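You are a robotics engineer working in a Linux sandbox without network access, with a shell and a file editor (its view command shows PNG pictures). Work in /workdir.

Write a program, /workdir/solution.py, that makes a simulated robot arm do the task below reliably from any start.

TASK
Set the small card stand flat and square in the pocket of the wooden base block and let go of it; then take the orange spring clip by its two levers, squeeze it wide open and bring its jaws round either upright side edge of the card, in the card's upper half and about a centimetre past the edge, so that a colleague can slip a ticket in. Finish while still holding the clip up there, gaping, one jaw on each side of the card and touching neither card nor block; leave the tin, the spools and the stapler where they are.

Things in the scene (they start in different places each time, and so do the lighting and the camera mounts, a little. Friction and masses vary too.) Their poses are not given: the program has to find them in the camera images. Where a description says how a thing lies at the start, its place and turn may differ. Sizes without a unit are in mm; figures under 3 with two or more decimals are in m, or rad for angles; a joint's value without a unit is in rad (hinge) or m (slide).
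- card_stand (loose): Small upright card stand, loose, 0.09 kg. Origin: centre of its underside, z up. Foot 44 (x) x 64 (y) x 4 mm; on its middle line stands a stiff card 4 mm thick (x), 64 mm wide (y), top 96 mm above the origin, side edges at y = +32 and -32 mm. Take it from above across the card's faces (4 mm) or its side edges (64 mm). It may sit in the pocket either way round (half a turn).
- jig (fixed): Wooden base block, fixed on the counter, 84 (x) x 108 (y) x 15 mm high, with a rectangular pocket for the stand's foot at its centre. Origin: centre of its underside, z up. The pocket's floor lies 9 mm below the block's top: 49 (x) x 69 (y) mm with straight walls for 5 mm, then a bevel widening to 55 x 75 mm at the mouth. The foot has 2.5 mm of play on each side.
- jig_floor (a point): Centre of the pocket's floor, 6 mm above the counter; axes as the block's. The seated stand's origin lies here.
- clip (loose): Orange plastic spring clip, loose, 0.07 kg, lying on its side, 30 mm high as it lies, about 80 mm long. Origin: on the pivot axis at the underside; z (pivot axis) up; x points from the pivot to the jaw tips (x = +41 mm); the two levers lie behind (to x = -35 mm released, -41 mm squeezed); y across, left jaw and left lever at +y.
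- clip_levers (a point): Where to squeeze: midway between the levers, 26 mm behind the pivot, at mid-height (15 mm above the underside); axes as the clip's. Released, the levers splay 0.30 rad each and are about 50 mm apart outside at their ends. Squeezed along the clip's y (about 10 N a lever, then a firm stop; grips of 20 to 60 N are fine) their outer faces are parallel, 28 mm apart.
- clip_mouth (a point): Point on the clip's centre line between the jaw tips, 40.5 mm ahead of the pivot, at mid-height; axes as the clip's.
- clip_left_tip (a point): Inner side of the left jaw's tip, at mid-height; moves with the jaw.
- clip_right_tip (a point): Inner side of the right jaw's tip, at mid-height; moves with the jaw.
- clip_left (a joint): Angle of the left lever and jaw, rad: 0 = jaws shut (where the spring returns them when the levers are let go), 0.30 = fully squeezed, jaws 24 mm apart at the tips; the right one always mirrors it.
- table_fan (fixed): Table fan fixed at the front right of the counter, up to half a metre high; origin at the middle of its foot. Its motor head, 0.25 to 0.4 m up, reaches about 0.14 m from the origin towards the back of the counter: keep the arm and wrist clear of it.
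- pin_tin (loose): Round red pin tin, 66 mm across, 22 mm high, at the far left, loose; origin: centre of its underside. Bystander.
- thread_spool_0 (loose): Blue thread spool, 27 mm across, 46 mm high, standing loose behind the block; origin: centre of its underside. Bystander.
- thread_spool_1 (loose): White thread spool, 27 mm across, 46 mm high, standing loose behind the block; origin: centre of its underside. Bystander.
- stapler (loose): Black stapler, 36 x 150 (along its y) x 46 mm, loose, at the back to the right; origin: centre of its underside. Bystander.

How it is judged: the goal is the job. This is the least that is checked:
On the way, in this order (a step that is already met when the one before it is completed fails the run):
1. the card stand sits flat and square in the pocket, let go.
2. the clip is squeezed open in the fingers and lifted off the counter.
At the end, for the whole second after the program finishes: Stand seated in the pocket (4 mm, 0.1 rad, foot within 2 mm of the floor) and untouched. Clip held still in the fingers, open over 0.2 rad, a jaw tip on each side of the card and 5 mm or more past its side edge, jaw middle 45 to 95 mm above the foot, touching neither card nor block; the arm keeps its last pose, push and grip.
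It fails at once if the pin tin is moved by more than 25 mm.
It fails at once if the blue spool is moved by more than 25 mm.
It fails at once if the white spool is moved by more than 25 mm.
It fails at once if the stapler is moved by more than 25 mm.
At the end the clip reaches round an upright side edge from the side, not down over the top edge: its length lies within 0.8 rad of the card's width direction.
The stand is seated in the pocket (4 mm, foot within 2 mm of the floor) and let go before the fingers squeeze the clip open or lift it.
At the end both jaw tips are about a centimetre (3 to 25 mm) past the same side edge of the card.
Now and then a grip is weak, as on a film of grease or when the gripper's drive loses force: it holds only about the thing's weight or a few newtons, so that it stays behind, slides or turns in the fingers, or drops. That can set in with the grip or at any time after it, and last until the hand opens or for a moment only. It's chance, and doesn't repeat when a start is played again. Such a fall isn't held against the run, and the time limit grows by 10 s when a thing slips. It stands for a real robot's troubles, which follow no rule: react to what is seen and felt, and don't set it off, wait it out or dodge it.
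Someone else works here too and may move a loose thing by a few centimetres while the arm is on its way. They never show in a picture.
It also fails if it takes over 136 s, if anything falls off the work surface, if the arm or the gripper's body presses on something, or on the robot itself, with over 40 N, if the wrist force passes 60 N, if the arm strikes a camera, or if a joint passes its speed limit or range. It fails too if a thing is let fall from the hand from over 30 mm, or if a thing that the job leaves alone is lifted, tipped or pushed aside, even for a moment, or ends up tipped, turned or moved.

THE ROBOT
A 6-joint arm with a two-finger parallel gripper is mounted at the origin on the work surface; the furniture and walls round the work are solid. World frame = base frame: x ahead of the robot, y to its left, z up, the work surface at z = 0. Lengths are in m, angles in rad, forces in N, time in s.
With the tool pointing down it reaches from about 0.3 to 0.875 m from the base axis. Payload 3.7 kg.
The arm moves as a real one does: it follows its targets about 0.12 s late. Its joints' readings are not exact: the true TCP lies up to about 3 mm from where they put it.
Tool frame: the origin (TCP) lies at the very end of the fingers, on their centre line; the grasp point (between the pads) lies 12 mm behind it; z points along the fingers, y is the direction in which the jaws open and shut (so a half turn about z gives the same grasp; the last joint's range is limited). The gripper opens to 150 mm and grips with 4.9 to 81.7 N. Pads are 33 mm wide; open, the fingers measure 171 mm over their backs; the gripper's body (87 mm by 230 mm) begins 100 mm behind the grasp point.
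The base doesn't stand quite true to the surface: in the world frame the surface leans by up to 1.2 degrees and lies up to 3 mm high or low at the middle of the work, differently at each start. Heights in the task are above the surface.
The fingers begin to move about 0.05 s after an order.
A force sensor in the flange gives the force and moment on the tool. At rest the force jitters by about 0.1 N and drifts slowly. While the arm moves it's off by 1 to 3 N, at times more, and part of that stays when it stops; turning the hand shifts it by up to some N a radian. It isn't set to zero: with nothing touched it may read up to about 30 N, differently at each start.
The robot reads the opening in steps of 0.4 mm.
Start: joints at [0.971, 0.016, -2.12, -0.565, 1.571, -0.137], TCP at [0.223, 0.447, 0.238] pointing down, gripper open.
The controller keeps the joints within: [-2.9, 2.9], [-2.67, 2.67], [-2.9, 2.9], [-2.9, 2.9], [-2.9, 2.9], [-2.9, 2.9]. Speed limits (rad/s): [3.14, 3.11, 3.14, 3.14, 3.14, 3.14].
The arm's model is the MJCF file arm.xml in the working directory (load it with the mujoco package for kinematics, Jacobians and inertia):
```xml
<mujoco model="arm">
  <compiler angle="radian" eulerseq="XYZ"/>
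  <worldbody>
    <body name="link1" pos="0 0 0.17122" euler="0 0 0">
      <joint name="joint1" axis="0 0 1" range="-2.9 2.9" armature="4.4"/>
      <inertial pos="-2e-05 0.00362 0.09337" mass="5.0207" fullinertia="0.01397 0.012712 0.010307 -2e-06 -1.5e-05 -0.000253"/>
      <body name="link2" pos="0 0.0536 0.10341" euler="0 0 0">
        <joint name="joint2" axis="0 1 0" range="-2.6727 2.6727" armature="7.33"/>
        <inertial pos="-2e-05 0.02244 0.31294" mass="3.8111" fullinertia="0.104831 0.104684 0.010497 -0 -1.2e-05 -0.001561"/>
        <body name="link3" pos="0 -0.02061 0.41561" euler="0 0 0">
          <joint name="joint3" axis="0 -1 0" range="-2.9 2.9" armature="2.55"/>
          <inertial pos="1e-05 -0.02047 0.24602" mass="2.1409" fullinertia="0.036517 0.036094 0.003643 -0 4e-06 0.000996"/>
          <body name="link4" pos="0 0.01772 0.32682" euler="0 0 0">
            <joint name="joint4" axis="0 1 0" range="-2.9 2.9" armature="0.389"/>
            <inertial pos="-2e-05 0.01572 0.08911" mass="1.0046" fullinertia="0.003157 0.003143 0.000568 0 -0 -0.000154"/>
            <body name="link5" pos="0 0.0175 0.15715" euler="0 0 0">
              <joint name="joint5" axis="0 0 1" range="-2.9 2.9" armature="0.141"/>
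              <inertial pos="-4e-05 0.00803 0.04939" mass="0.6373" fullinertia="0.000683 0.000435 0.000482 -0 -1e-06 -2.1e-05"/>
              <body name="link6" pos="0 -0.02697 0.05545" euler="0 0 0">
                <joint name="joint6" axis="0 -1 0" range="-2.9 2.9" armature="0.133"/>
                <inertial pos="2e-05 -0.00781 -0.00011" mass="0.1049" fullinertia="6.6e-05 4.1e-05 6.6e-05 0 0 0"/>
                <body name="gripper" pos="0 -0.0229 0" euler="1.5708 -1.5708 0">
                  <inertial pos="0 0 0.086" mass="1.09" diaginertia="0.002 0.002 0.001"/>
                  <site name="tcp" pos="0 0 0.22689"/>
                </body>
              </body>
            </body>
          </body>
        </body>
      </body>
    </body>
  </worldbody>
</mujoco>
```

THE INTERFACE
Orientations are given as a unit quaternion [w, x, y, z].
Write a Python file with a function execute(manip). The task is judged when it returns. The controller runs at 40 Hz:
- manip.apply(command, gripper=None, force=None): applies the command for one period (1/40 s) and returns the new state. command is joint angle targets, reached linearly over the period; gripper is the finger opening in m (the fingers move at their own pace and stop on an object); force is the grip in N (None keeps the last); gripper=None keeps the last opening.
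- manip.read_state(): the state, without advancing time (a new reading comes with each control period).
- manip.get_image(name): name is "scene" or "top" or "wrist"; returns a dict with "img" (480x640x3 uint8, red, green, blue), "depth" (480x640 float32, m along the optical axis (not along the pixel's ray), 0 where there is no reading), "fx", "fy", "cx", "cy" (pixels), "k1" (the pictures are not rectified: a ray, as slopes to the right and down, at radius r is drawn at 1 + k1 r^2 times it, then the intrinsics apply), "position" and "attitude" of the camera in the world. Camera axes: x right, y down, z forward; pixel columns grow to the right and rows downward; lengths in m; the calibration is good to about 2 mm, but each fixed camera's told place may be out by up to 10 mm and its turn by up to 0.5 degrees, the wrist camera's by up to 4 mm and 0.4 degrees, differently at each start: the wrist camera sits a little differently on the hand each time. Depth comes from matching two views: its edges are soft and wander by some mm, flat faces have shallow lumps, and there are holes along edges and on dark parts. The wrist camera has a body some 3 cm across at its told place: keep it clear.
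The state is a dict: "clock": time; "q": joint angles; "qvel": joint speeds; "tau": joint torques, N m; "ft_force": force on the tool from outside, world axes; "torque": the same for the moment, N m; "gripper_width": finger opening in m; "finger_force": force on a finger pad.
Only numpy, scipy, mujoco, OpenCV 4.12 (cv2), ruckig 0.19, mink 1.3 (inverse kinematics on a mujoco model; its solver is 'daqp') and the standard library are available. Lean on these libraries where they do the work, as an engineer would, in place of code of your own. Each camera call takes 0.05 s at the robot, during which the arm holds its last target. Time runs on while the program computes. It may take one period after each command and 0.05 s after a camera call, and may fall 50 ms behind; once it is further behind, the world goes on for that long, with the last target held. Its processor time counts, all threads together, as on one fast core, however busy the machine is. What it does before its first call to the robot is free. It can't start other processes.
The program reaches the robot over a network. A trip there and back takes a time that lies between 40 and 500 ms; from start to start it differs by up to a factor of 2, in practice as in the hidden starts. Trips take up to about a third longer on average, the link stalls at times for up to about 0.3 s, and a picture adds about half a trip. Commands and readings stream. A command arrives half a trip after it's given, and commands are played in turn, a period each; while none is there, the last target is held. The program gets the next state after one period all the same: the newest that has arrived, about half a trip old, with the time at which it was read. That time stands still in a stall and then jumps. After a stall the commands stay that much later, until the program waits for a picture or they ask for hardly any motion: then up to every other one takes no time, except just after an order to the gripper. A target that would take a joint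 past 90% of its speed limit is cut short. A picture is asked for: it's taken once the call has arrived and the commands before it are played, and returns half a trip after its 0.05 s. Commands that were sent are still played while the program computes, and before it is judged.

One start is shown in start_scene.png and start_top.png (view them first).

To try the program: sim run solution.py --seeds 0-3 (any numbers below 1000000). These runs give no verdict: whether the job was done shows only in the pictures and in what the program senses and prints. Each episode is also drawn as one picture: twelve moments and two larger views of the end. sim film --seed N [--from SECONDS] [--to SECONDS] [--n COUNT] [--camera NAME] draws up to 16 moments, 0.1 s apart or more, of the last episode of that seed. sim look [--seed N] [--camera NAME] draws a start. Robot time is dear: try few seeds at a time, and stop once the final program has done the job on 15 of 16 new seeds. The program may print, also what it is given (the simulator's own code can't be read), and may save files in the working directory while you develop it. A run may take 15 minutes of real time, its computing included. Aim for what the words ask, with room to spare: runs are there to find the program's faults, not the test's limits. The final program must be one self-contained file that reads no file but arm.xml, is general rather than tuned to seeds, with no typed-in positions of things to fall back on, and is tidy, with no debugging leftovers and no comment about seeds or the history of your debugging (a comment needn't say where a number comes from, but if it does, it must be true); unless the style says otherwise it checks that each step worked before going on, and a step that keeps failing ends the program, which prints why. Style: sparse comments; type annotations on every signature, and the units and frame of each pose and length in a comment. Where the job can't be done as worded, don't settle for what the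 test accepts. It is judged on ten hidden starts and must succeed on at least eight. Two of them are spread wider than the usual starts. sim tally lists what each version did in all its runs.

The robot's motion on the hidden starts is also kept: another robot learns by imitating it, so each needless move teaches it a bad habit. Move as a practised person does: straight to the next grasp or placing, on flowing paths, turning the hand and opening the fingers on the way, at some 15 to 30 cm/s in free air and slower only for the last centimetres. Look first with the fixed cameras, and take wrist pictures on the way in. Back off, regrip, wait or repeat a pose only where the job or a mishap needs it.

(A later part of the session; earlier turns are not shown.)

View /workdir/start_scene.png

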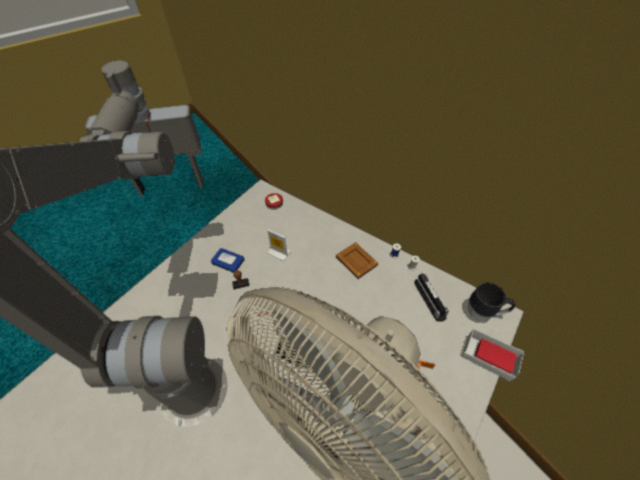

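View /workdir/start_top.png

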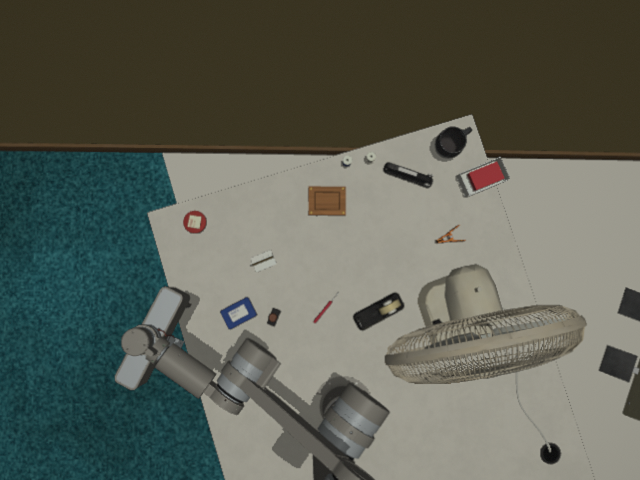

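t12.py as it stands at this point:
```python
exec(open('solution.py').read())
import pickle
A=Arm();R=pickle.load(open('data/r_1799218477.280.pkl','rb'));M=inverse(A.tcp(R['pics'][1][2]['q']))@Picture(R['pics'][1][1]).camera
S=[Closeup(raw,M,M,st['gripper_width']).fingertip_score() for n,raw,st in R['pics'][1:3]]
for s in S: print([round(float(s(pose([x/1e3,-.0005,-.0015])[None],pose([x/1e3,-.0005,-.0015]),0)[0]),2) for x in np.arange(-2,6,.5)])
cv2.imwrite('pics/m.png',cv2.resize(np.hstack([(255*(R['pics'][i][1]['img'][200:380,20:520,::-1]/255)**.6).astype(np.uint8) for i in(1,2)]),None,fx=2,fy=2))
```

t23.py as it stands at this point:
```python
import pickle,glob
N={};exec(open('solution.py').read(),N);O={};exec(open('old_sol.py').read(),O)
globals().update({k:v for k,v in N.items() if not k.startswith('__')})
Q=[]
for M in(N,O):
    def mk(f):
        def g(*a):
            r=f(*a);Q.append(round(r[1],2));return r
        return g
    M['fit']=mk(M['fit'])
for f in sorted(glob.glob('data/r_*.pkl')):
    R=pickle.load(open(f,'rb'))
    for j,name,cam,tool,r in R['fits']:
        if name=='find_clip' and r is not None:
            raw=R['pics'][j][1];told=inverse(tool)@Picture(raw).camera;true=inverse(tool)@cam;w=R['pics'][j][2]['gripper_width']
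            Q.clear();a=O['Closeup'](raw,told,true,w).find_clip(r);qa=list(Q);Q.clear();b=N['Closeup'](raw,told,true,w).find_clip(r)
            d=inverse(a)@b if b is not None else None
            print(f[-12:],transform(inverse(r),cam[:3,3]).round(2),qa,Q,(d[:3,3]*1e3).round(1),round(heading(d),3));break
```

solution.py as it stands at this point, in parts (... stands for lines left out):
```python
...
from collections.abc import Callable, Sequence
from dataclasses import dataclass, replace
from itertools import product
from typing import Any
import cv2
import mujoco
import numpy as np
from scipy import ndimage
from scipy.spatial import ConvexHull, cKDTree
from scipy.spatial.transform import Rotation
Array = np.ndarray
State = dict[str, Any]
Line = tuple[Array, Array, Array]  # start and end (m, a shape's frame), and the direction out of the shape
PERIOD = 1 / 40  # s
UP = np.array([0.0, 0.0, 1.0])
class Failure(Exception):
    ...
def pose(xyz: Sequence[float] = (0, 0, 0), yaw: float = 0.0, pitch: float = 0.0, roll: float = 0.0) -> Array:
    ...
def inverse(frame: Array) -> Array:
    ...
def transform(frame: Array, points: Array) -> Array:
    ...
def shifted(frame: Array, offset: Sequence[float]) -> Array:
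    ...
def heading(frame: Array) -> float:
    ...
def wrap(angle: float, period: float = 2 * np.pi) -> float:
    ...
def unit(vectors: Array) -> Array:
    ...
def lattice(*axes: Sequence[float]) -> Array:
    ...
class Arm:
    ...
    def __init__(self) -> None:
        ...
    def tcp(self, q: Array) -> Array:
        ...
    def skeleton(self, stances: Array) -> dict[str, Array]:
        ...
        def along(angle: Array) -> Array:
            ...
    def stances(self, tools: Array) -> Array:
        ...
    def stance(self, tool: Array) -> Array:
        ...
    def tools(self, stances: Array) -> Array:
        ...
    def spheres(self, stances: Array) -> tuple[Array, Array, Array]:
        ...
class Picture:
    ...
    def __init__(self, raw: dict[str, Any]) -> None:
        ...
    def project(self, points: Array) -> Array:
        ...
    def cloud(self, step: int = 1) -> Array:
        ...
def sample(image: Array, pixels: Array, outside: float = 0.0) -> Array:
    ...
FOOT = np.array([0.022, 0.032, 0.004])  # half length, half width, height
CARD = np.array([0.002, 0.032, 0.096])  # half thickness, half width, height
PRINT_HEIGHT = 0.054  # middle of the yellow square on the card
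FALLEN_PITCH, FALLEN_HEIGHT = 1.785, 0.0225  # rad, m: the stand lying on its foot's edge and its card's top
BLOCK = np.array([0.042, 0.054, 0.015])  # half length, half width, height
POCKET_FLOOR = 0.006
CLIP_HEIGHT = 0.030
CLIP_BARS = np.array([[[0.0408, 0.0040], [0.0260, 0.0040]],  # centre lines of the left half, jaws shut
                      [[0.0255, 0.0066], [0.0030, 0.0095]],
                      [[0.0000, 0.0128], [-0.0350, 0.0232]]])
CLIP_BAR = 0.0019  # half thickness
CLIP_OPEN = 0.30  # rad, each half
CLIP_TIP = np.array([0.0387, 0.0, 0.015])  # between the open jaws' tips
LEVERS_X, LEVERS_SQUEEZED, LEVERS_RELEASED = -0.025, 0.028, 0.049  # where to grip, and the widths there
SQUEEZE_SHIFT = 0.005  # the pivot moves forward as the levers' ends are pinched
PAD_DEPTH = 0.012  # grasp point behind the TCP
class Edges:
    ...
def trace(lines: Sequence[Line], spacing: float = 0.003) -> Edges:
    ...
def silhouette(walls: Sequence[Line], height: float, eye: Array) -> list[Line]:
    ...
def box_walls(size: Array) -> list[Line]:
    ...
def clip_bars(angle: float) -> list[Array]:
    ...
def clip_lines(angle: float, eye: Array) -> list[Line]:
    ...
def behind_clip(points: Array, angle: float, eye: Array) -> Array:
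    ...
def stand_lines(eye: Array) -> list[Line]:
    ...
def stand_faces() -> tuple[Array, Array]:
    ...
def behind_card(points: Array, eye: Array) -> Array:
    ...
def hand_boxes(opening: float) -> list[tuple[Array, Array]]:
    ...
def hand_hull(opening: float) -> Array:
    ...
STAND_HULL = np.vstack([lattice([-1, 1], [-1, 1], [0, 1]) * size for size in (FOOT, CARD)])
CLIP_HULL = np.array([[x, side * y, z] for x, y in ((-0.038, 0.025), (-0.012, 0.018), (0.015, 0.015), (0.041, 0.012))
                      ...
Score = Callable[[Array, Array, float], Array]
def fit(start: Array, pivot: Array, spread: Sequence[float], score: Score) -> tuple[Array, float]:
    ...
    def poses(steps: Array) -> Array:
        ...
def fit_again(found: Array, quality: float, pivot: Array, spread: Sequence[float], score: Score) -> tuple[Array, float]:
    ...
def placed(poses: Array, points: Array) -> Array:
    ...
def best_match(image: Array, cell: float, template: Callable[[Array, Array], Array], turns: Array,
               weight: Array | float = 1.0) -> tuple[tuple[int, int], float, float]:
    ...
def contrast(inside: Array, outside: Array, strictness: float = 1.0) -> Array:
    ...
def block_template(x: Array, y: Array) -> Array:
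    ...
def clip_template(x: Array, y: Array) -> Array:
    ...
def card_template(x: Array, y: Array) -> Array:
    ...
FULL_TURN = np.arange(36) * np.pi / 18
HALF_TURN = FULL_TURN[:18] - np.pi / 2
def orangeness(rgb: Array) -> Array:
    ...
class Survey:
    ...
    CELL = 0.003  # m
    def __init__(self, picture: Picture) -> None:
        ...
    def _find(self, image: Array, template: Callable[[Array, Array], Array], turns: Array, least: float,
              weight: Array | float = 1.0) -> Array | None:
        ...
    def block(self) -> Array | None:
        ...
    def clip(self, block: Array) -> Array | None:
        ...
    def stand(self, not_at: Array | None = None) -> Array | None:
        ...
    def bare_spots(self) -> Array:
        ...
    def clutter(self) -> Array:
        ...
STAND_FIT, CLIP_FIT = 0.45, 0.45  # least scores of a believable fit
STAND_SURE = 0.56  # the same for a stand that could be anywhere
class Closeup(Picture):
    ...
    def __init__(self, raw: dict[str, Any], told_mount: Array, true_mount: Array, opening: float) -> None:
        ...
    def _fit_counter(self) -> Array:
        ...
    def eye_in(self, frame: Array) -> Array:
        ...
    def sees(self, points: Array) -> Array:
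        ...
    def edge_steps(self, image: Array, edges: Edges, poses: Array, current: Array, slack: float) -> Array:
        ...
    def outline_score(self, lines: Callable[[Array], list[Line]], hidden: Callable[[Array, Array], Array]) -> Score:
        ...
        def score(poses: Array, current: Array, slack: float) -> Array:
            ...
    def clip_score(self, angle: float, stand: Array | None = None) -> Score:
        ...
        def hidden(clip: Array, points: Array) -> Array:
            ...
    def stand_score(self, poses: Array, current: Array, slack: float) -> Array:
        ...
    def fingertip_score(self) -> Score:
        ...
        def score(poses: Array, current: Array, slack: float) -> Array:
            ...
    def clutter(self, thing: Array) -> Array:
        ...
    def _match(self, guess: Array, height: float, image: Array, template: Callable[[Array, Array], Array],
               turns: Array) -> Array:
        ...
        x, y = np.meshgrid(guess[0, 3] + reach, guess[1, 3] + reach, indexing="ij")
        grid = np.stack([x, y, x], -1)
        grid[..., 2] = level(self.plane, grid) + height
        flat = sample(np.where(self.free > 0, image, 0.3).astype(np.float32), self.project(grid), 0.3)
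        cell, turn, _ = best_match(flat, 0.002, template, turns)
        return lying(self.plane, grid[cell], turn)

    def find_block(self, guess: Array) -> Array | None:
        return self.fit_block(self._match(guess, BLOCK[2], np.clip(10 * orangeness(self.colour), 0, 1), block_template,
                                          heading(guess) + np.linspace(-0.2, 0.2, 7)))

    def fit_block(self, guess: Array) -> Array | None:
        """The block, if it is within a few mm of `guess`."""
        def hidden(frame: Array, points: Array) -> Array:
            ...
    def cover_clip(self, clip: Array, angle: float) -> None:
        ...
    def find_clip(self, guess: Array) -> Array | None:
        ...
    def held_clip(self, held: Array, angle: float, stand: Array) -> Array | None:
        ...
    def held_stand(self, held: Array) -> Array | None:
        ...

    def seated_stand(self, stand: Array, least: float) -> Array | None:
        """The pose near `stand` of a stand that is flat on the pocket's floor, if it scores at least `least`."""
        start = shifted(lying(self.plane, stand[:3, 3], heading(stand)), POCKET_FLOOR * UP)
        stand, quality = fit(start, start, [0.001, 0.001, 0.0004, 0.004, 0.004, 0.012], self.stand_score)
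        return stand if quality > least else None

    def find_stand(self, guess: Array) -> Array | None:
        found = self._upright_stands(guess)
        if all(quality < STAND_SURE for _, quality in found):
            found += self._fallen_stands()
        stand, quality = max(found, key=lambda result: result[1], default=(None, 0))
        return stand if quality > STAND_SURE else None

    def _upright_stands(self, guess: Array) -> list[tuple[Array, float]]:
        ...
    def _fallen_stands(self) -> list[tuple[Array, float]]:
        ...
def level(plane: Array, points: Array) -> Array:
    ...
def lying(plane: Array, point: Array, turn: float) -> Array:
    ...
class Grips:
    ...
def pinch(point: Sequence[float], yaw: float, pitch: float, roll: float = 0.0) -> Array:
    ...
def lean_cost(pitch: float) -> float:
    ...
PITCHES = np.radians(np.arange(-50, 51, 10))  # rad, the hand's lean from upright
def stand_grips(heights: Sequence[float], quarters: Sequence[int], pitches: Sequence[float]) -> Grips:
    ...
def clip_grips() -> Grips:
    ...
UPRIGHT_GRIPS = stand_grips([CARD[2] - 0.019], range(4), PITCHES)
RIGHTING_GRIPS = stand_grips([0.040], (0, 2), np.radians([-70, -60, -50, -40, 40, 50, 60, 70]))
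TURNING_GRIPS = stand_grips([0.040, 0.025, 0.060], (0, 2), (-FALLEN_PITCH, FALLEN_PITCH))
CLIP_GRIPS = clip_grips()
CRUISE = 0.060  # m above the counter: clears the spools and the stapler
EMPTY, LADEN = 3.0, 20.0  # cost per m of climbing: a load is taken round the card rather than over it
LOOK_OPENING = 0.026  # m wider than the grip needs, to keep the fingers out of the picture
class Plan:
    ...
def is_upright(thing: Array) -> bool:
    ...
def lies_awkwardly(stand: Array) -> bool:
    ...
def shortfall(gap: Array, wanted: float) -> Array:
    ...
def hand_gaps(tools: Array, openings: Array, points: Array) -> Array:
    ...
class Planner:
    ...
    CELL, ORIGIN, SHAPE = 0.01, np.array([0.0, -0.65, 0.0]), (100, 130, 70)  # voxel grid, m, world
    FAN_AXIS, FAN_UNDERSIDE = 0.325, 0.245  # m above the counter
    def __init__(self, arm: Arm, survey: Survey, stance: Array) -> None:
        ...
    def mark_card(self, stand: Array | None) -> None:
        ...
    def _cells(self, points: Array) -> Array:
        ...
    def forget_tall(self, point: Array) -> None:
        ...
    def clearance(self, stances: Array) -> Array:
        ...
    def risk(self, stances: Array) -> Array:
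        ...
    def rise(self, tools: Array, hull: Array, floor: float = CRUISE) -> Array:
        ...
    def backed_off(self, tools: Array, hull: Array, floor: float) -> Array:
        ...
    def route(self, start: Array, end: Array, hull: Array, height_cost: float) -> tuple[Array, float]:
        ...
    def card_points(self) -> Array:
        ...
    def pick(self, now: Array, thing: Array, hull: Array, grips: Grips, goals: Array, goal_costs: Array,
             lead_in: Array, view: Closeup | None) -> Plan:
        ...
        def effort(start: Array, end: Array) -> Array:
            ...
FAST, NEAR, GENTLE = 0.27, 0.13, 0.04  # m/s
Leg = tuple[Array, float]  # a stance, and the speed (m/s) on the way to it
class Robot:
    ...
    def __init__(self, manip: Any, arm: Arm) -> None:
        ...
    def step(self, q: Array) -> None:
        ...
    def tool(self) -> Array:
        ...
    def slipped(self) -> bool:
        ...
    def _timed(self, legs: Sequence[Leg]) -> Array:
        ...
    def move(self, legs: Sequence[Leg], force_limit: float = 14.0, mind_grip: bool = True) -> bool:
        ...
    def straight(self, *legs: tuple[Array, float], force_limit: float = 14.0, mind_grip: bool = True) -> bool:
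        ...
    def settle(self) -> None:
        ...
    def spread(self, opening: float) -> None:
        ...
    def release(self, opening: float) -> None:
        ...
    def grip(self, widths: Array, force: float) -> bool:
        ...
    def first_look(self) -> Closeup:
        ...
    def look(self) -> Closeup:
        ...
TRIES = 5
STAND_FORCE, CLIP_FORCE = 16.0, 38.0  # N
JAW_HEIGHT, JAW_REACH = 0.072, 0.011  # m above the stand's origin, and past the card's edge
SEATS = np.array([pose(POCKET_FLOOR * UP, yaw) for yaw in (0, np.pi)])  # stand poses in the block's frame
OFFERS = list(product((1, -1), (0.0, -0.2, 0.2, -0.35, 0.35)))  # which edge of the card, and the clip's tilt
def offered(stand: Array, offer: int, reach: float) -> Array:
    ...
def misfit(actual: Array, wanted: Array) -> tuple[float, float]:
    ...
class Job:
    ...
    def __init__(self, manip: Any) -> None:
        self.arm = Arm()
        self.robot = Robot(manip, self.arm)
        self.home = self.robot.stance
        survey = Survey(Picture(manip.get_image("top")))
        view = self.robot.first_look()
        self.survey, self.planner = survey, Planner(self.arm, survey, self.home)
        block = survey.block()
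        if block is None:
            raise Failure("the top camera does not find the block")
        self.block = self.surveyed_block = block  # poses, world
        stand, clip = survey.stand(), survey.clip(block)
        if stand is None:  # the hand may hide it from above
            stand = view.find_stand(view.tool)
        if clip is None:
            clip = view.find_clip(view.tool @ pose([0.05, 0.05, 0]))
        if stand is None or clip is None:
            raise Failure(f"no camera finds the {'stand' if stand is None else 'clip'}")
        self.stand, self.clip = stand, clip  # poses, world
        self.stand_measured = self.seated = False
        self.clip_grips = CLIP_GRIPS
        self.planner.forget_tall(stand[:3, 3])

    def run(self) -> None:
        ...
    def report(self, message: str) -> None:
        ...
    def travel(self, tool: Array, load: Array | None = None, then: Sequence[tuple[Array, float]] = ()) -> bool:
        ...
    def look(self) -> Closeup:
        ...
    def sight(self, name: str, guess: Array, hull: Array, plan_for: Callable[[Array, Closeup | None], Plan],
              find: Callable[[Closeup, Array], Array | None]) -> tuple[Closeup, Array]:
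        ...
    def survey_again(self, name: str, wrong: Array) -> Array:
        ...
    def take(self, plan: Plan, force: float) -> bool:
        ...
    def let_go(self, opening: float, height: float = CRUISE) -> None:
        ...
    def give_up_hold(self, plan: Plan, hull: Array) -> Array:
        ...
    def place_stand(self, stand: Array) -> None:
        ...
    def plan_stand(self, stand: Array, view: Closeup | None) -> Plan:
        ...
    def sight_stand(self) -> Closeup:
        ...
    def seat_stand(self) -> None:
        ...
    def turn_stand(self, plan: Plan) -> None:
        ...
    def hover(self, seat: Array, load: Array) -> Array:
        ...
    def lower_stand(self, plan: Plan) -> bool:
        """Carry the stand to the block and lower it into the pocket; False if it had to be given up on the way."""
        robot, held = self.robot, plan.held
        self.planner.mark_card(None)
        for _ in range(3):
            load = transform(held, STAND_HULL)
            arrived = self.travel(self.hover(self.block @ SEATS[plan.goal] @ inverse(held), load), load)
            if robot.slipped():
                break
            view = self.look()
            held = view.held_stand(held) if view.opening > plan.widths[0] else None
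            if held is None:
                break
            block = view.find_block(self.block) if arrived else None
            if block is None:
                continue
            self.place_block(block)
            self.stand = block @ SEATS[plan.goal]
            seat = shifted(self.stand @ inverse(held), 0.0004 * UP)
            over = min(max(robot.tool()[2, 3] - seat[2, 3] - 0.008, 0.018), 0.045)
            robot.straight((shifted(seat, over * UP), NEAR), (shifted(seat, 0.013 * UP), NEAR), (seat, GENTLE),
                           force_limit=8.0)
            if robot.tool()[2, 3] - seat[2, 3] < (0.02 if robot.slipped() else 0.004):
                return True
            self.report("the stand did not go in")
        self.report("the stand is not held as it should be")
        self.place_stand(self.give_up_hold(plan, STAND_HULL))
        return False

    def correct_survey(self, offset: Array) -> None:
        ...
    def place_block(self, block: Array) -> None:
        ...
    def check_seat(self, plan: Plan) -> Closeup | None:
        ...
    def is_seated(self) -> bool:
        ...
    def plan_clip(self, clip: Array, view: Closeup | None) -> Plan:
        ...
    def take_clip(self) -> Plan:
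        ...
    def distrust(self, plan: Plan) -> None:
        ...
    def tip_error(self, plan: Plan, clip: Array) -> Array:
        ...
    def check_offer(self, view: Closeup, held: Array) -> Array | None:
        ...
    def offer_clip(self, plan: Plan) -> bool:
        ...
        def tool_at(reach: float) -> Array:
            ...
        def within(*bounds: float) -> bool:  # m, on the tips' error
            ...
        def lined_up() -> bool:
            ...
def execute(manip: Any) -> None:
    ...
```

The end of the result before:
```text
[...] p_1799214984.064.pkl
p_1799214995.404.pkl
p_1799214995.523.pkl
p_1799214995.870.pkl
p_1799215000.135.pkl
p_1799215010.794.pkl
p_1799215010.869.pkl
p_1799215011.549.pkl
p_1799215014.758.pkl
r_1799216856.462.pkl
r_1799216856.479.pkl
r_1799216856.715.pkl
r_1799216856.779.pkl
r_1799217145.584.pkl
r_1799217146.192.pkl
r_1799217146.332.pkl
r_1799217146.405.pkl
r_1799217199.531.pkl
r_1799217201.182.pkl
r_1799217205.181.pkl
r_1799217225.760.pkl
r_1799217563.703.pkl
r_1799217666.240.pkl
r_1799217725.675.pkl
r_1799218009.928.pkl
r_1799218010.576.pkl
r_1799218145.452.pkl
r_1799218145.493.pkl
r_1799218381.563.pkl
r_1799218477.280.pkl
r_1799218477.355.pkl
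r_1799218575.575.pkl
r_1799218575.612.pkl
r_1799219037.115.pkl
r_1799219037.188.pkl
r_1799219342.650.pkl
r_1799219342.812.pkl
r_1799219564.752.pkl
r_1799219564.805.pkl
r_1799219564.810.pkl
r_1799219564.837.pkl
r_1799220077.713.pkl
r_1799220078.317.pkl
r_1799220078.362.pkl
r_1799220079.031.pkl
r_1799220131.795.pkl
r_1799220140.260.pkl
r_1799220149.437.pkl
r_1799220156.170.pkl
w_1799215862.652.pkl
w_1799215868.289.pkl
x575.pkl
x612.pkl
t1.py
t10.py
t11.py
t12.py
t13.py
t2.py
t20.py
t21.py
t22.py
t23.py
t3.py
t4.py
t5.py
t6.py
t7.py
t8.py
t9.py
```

```bash
cd /workdir && cat > t24.py <<'EOF'
exec(open('solution.py').read())
import pickle,sys
R=pickle.load(open('data/r_1799220079.031.pkl','rb'))
arm=Arm();home=arm.stance(arm.tcp(R['pics'][0][2]['q']));S=Survey(Picture(R['pics'][0][1]));P=Planner(arm,S,home)
P.offset=np.array([.0126,-.004,0])
for k in(-40,-30,-20,-10,-5,-1):
    st=arm.stance(arm.tcp(R['log'][k][2]['q']))[None];c,r,h=arm.spheres(st)
    g=ndimage.map_coordinates(P.distance,P._cells(c),order=1,mode='nearest')[0]-r
    print(R['log'][k][2]['clock'],st[0,:3].round(3),g.argmin(),g.min().round(3),c[0,g.argmin()].round(3),R['log'][k][2]['tau'].round(0))
st=arm.stance(arm.tcp(R['log'][-1][0]))[None];print('cmd',st.round(3),P.clearance(st))
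clip=[r for j,n,c,t,r in R['fits'] if n=='find_clip'][-1]
np.set_printoptions(linewidth=200)
def cl(t):
    st=arm.stance(t)[None];c,r,h=arm.spheres(st)
    g=ndimage.map_coordinates(P.distance,P._cells(c),order=1,mode='nearest')[0]-r
    return f"{P.clearance(st)[0]*1e3:5.0f}({g.argmin():2d},{arm.skeleton(st)['q'][0,5]:4.1f})"
for flip in(0,np.pi):
  for roll in(-.5,-.24,0,.24,.5):
    print(roll,' '.join(cl(clip@pinch([LEVERS_X,0,.02],0,np.radians(p),roll)@pose(yaw=flip)) for p in range(-70,71,10)))
import matplotlib;matplotlib.use('Agg');import matplotlib.pyplot as plt
solid=P.distance<=0;top=(solid*np.arange(70)).max(-1)
fig,ax=plt.subplots(1,2,figsize=(18,9));ax[0].imshow(top.T,origin='lower',extent=[-.005,.995,-.655,.645]);
st=arm.stance(arm.tcp(R['log'][-1][2]['q']))[None];c,r,h=arm.spheres(st);c=c[0]-P.offset
ax[0].plot(c[:,0],c[:,1],'r.');ax[0].set_xlim(0,.7);ax[0].set_ylim(-.6,.1)
pts=S.cloud.reshape(-1,3);pts=pts[(pts[:,2]>.03)&(pts[:,0]>.05)&(pts[:,0]<.6)&(pts[:,1]<-.1)&(pts[:,1]>-.65)]
m=ax[1].scatter(pts[:,0],pts[:,1],c=pts[:,2],s=3);ax[1].plot(c[:,0],c[:,1],'r.');ax[1].set_aspect(1);plt.colorbar(m);plt.savefig('pics/m.png')
EOF
python t24.py
```

View /workdir/pics/m.png

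```text
14.5917 [ 0.488 -0.348  0.095] 12 -0.011 [ 0.267 -0.217  0.527] [  2. -39.  18.  -2.  -0.  -0.]
14.8417 [ 0.489 -0.348  0.095] 12 -0.011 [ 0.267 -0.217  0.527] [  3. -40.  17.  -2.  -0.  -0.]
15.0833 [ 0.485 -0.344  0.093] 12 -0.01 [ 0.265 -0.214  0.528] [  4. -44.  10.  -4.  -0.  -0.]
15.3417 [ 0.471 -0.324  0.08 ] 12 -0.012 [ 0.257 -0.202  0.531] [  1. -35.  14.  -4.  -0.  -0.]
15.4583 [ 0.464 -0.317  0.07 ] 12 -0.012 [ 0.254 -0.198  0.53 ] [  1. -35.  14.  -4.  -0.  -0.]
15.5583 [ 0.458 -0.312  0.059] 12 -0.013 [ 0.252 -0.196  0.528] [ -0. -32.  14.  -4.  -0.  -0.]
cmd [[ 0.44  -0.3    0.026 -0.448  0.317 -0.836 -2.743]] [-0.02112306]
-0.5   -93( 2, 2.7)   -90( 4, 2.8)   -67(14, 2.8) -1000(30, 2.9) -1000(30, 2.9) -1000(32, 3.0) -1000(32, 3.1) -1000(41,-3.1) -1000(42,-3.0) -1000( 4,-2.9) -1000( 4,-2.8) -1000( 4,-2.7) -1000( 1,-2.6) -1000( 1,-2.6) -1000( 1,-2.6)
-0.24 -1000( 2, 3.0) -1000( 2, 3.0) -1000(12, 3.1) -1000(16, 3.1) -1000(30,-3.1) -1000(31,-3.1) -1000(31,-3.0) -1000(31,-3.0) -1000(32,-2.9)   -74( 2,-2.8)   -75(16,-2.8) -1000( 4,-2.8) -1000( 4,-2.7) -1000( 1,-2.7) -1000( 1,-2.8)
0 -1000( 2,-3.1) -1000( 2,-3.0) -1000( 4,-3.0) -1000(12,-3.0) -1000(39,-2.9) -1000(30,-2.9)  -103(30,-2.9)   -92(30,-2.8)   -82(31,-2.8)   -75(20,-2.8)   -64(20,-2.8)   -47( 1,-2.8) -1000( 1,-2.8) -1000( 1,-2.9) -1000( 1,-3.0)
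0.24   -74( 2,-2.8)   -71( 2,-2.8)   -58( 2,-2.8)   -27( 2,-2.8)   -26(31,-2.7)   -65(31,-2.7)   -79(30,-2.7)   -69(39,-2.7)   -75(30,-2.7)   -76(30,-2.8)   -52(30,-2.8)   -26( 1,-2.8) -1000( 1,-2.9) -1000( 1,-3.0) -1000(21, 3.1)
0.5   -73( 1,-2.6)   -64( 2,-2.6)   -52( 2,-2.5)   -38( 2,-2.5)   -11( 2,-2.5)   -39(30,-2.5)   -64(30,-2.6)   -43(34,-2.6)   -33(39,-2.6)   -47(39,-2.7)   -48(38,-2.8)   -13(37,-2.9) -1000( 1,-3.0) -1000(23, 3.1) -1000(23, 2.9)
-0.5   -93( 2,-0.4)   -90( 4,-0.4)   -67(14,-0.3)   -81(30,-0.3)   -86(30,-0.2)  -110(32,-0.1)   -98(32,-0.0)   -86(41, 0.1)   -79(42, 0.2)  -100( 4, 0.3) -1000( 4, 0.4) -1000( 4, 0.5) -1000( 1, 0.5) -1000( 1, 0.6) -1000( 1, 0.6)
-0.24   -86( 2,-0.2)   -79( 2,-0.1)   -57(12,-0.1)   -59(16,-0.0)   -81(30, 0.0)  -107(31, 0.1)   -98(31, 0.1)   -90(31, 0.2)   -79(32, 0.2)   -74( 2, 0.3)   -75(16, 0.3) -1000( 4, 0.4) -1000( 4, 0.4) -1000( 1, 0.4) -1000( 1, 0.4)
0   -79( 2, 0.1)   -77( 2, 0.1)   -51( 4, 0.1)   -44(12, 0.2)   -48(39, 0.2)   -87(30, 0.2)  -103(30, 0.3)   -92(30, 0.3)   -82(31, 0.3)   -75(20, 0.3)   -64(20, 0.3)   -47( 1, 0.3) -1000( 1, 0.3) -1000( 1, 0.3) -1000( 1, 0.2)
0.24   -74( 2, 0.3)   -71( 2, 0.3)   -58( 2, 0.4)   -27( 2, 0.4)   -26(31, 0.4)   -65(31, 0.4)   -79(30, 0.4)   -69(39, 0.4)   -75(30, 0.4)   -76(30, 0.4)   -52(30, 0.4)   -26( 1, 0.3) -1000( 1, 0.2) -1000( 1, 0.1) -1000(21,-0.0)
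0.5   -73( 1, 0.6)   -64( 2, 0.6)   -52( 2, 0.6)   -38( 2, 0.6)   -11( 2, 0.6)   -39(30, 0.6)   -64(30, 0.6)   -43(34, 0.6)   -33(39, 0.5)   -47(39, 0.5)   -48(38, 0.4)   -13(37, 0.3)   -49( 1, 0.1) -1000(23,-0.0) -1000(23,-0.2)
Traceback (most recent call last):
  File "/workdir/t24.py", line 20, in <module>
    import matplotlib;matplotlib.use('Agg');import matplotlib.pyplot as plt
    ^^^^^^^^^^^^^^^^^
ModuleNotFoundError: No module named 'matplotlib'
```

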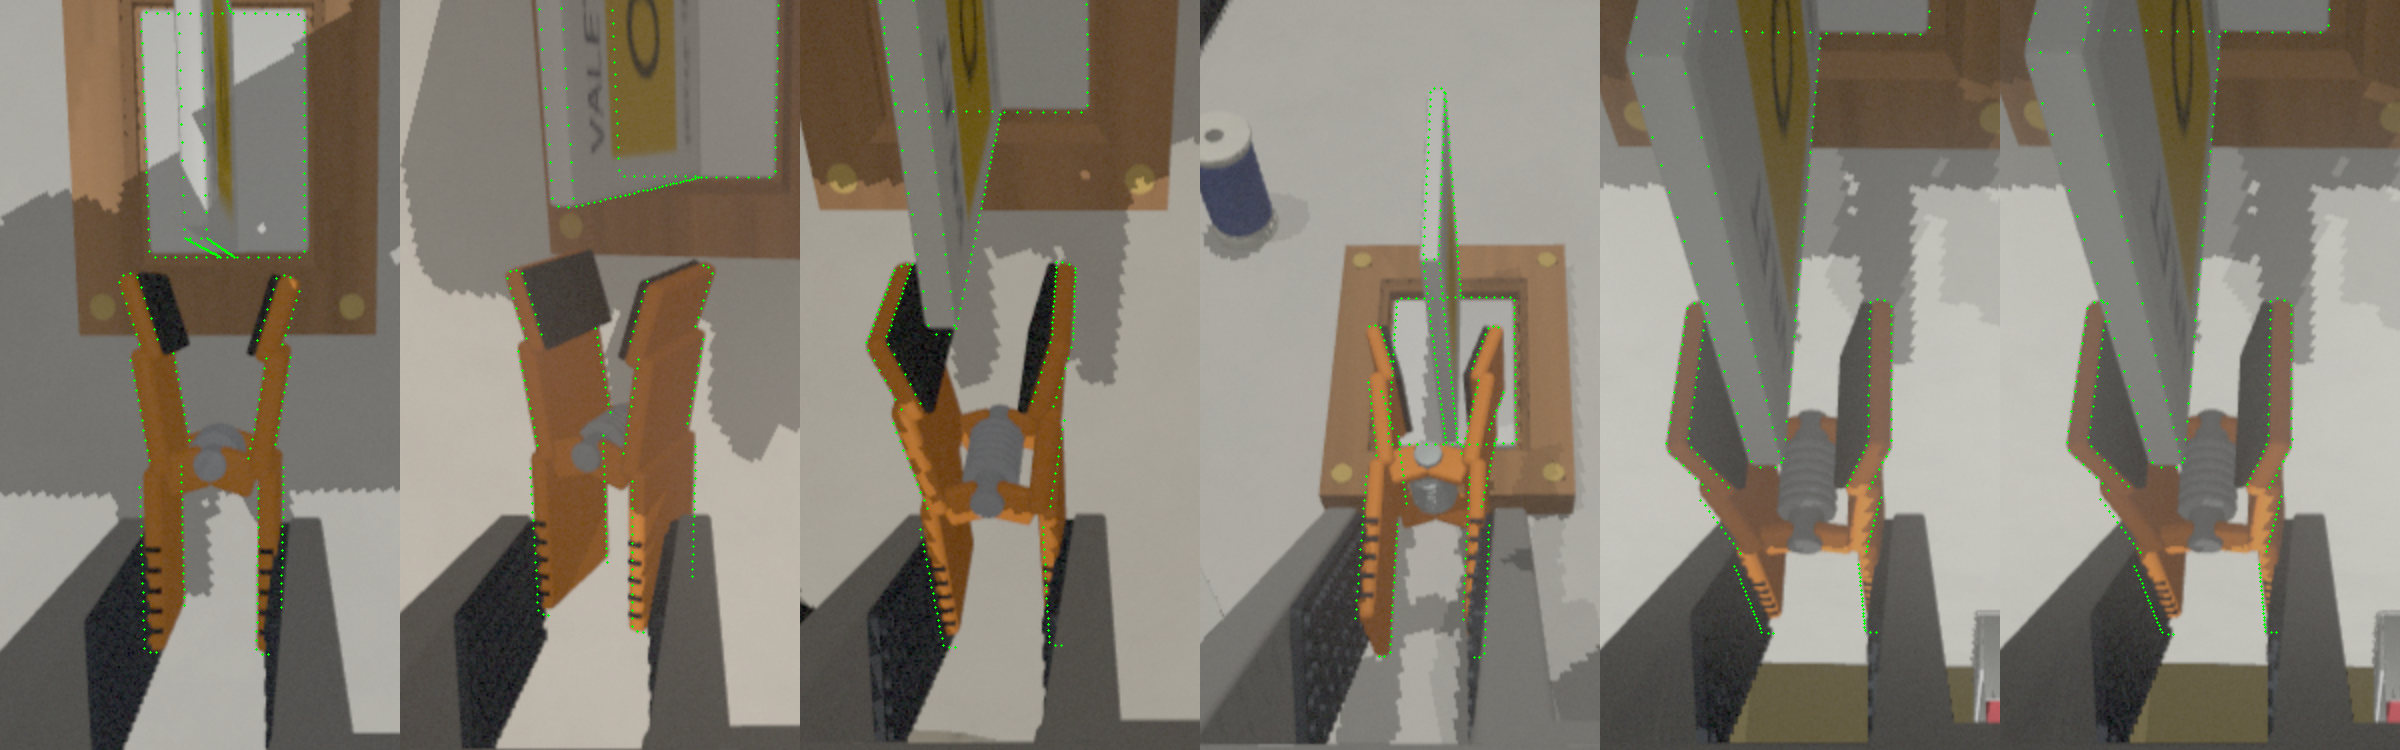

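```bash
cd /workdir && cat > t25.py <<'EOF'
exec(open('solution.py').read())
import pickle,glob
arm=Arm();seen=[];out=[]
for f in sorted(glob.glob('data/r_*.pkl')):
    R=pickle.load(open(f,'rb'));F=R['fits']
    g=lambda n:[r for j,m,c,t,r in F if m==n and r is not None]
    b=g('fit_block') or g('find_block')
    if not b or not g('find_clip'): continue
    b=b[0];c=g('find_clip')[0];s=g('find_stand')[0]
    if any(np.linalg.norm(b[:2,3]-x)<.003 for x in seen): continue
    seen.append(b[:2,3])
    S=Survey(Picture(R['pics'][0][1]));off=(b-S.block())[:3,3]*[1,1,0]
    p=S.cloud[(S.cloud[...,2]>.47)&(S.cloud[...,1]<-.12)&(S.cloud[...,0]<.5)&(S.cloud[...,2]<.6)]
    o=lambda T:(*T[:2,3].round(2).tolist(),round(heading(T),1))
    print(f[-12:],'block',o(b),'stand',o(s),'clip',o(c),'fan',(np.median(p,0)+off).round(2))
    out.append(dict(f=f,top=R['pics'][0][1],q=R['pics'][0][2]['q'],off=off,block=b,stand=s,clip=c))
pickle.dump(out,open('data/scenes.pk','wb'))
EOF
python t25.py
```

```text
6856.462.pkl block (0.49, 0.03, -0.5) stand (0.51, 0.3, 0.0) clip (0.64, -0.02, -1.3) fan [ 0.22 -0.31  0.52]
6856.479.pkl block (0.58, 0.09, 0.1) stand (0.44, 0.33, -1.5) clip (0.56, -0.11, -1.6) fan [ 0.22 -0.33  0.53]
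6856.715.pkl block (0.51, 0.06, -0.4) stand (0.5, 0.31, -0.5) clip (0.54, -0.14, -0.4) fan [ 0.22 -0.32  0.53]
6856.779.pkl block (0.42, 0.11, 0.4) stand (0.57, 0.3, -0.6) clip (0.54, -0.23, 2.1) fan [ 0.23 -0.29  0.52]
7146.192.pkl block (0.6, 0.08, -0.2) stand (0.48, -0.24, 1.5) clip (0.53, 0.32, -2.7) fan [ 0.22 -0.3   0.52]
7146.332.pkl block (0.53, 0.06, -0.1) stand (0.57, -0.15, -0.2) clip (0.51, 0.28, 0.4) fan [ 0.23 -0.3   0.53]
7146.405.pkl block (0.5, 0.09, -0.4) stand (0.58, 0.22, -0.4) clip (0.62, -0.21, 1.3) fan [ 0.23 -0.29  0.53]
7199.531.pkl block (0.44, 0.11, -0.3) stand (0.57, 0.23, -0.6) clip (0.46, -0.04, -0.0) fan [ 0.22 -0.32  0.52]
7201.182.pkl block (0.51, 0.16, 0.3) stand (0.53, -0.26, -1.2) clip (0.37, 0.42, 1.4) fan [ 0.22 -0.29  0.53]
7205.181.pkl block (0.48, 0.03, 0.3) stand (0.6, -0.21, 0.7) clip (0.37, 0.42, -2.6) fan [ 0.22 -0.28  0.53]
7225.760.pkl block (0.47, 0.04, -0.3) stand (0.44, 0.26, 1.1) clip (0.47, -0.22, 0.7) fan [ 0.23 -0.3   0.52]
8010.576.pkl block (0.51, 0.1, -0.3) stand (0.53, 0.34, -0.4) clip (0.52, -0.18, 0.1) fan [ 0.21 -0.28  0.52]
8145.452.pkl block (0.59, 0.09, -0.2) stand (0.53, 0.21, 0.9) clip (0.45, -0.24, 3.0) fan [ 0.23 -0.29  0.53]
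8145.493.pkl block (0.48, -0.01, 0.4) stand (0.64, -0.19, -1.4) clip (0.42, 0.4, 1.1) fan [ 0.22 -0.3   0.53]
8381.563.pkl block (0.48, 0.02, -0.5) stand (0.47, -0.23, 0.8) clip (0.46, 0.34, -0.1) fan [ 0.22 -0.3   0.52]
8477.280.pkl block (0.51, -0.03, -0.1) stand (0.45, -0.14, 1.2) clip (0.52, 0.21, 0.9) fan [ 0.22 -0.29  0.52]
8477.355.pkl block (0.56, 0.03, -0.2) stand (0.56, 0.25, -0.0) clip (0.63, -0.12, -2.9) fan [ 0.22 -0.28  0.53]
9342.650.pkl block (0.5, 0.01, -0.4) stand (0.59, -0.14, 1.2) clip (0.48, 0.43, 2.3) fan [ 0.22 -0.3   0.52]
9564.752.pkl block (0.42, -0.03, 0.4) stand (0.59, -0.28, 0.9) clip (0.55, 0.24, 2.4) fan [ 0.21 -0.29  0.52]
9564.805.pkl block (0.55, -0.04, 0.1) stand (0.51, 0.28, -0.0) clip (0.45, -0.24, -2.6) fan [ 0.21 -0.31  0.53]
9564.810.pkl block (0.48, 0.19, -0.5) stand (0.61, -0.27, -0.8) clip (0.42, 0.29, 0.1) fan [ 0.23 -0.29  0.53]
9564.837.pkl block (0.62, 0.06, -0.2) stand (0.47, 0.19, -1.4) clip (0.62, -0.21, -2.5) fan [ 0.22 -0.31  0.52]
0078.317.pkl block (0.65, -0.02, -0.0) stand (0.52, -0.07, -0.8) clip (0.44, 0.29, 0.7) fan [ 0.22 -0.3   0.53]
0078.362.pkl block (0.49, 0.06, -0.4) stand (0.57, -0.15, 0.1) clip (0.61, 0.24, -3.0) fan [ 0.23 -0.3   0.53]
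0079.031.pkl block (0.5, 0.11, 0.0) stand (0.48, 0.38, -0.0) clip (0.43, -0.28, 2.1) fan [ 0.23 -0.31  0.53]
0131.795.pkl block (0.57, -0.0, 0.2) stand (0.44, 0.36, 0.5) clip (0.51, -0.26, -2.7) fan [ 0.22 -0.28  0.53]
0140.260.pkl block (0.46, 0.02, -0.2) stand (0.4, 0.23, -0.5) clip (0.61, -0.09, -0.6) fan [ 0.21 -0.29  0.53]
0149.437.pkl block (0.41, 0.17, -0.2) stand (0.51, -0.24, -0.1) clip (0.41, 0.46, -1.0) fan [ 0.22 -0.27  0.53]
0156.170.pkl block (0.5, 0.13, 0.0) stand (0.59, -0.17, -0.3) clip (0.44, 0.33, 2.1) fan [ 0.22 -0.29  0.53]
```

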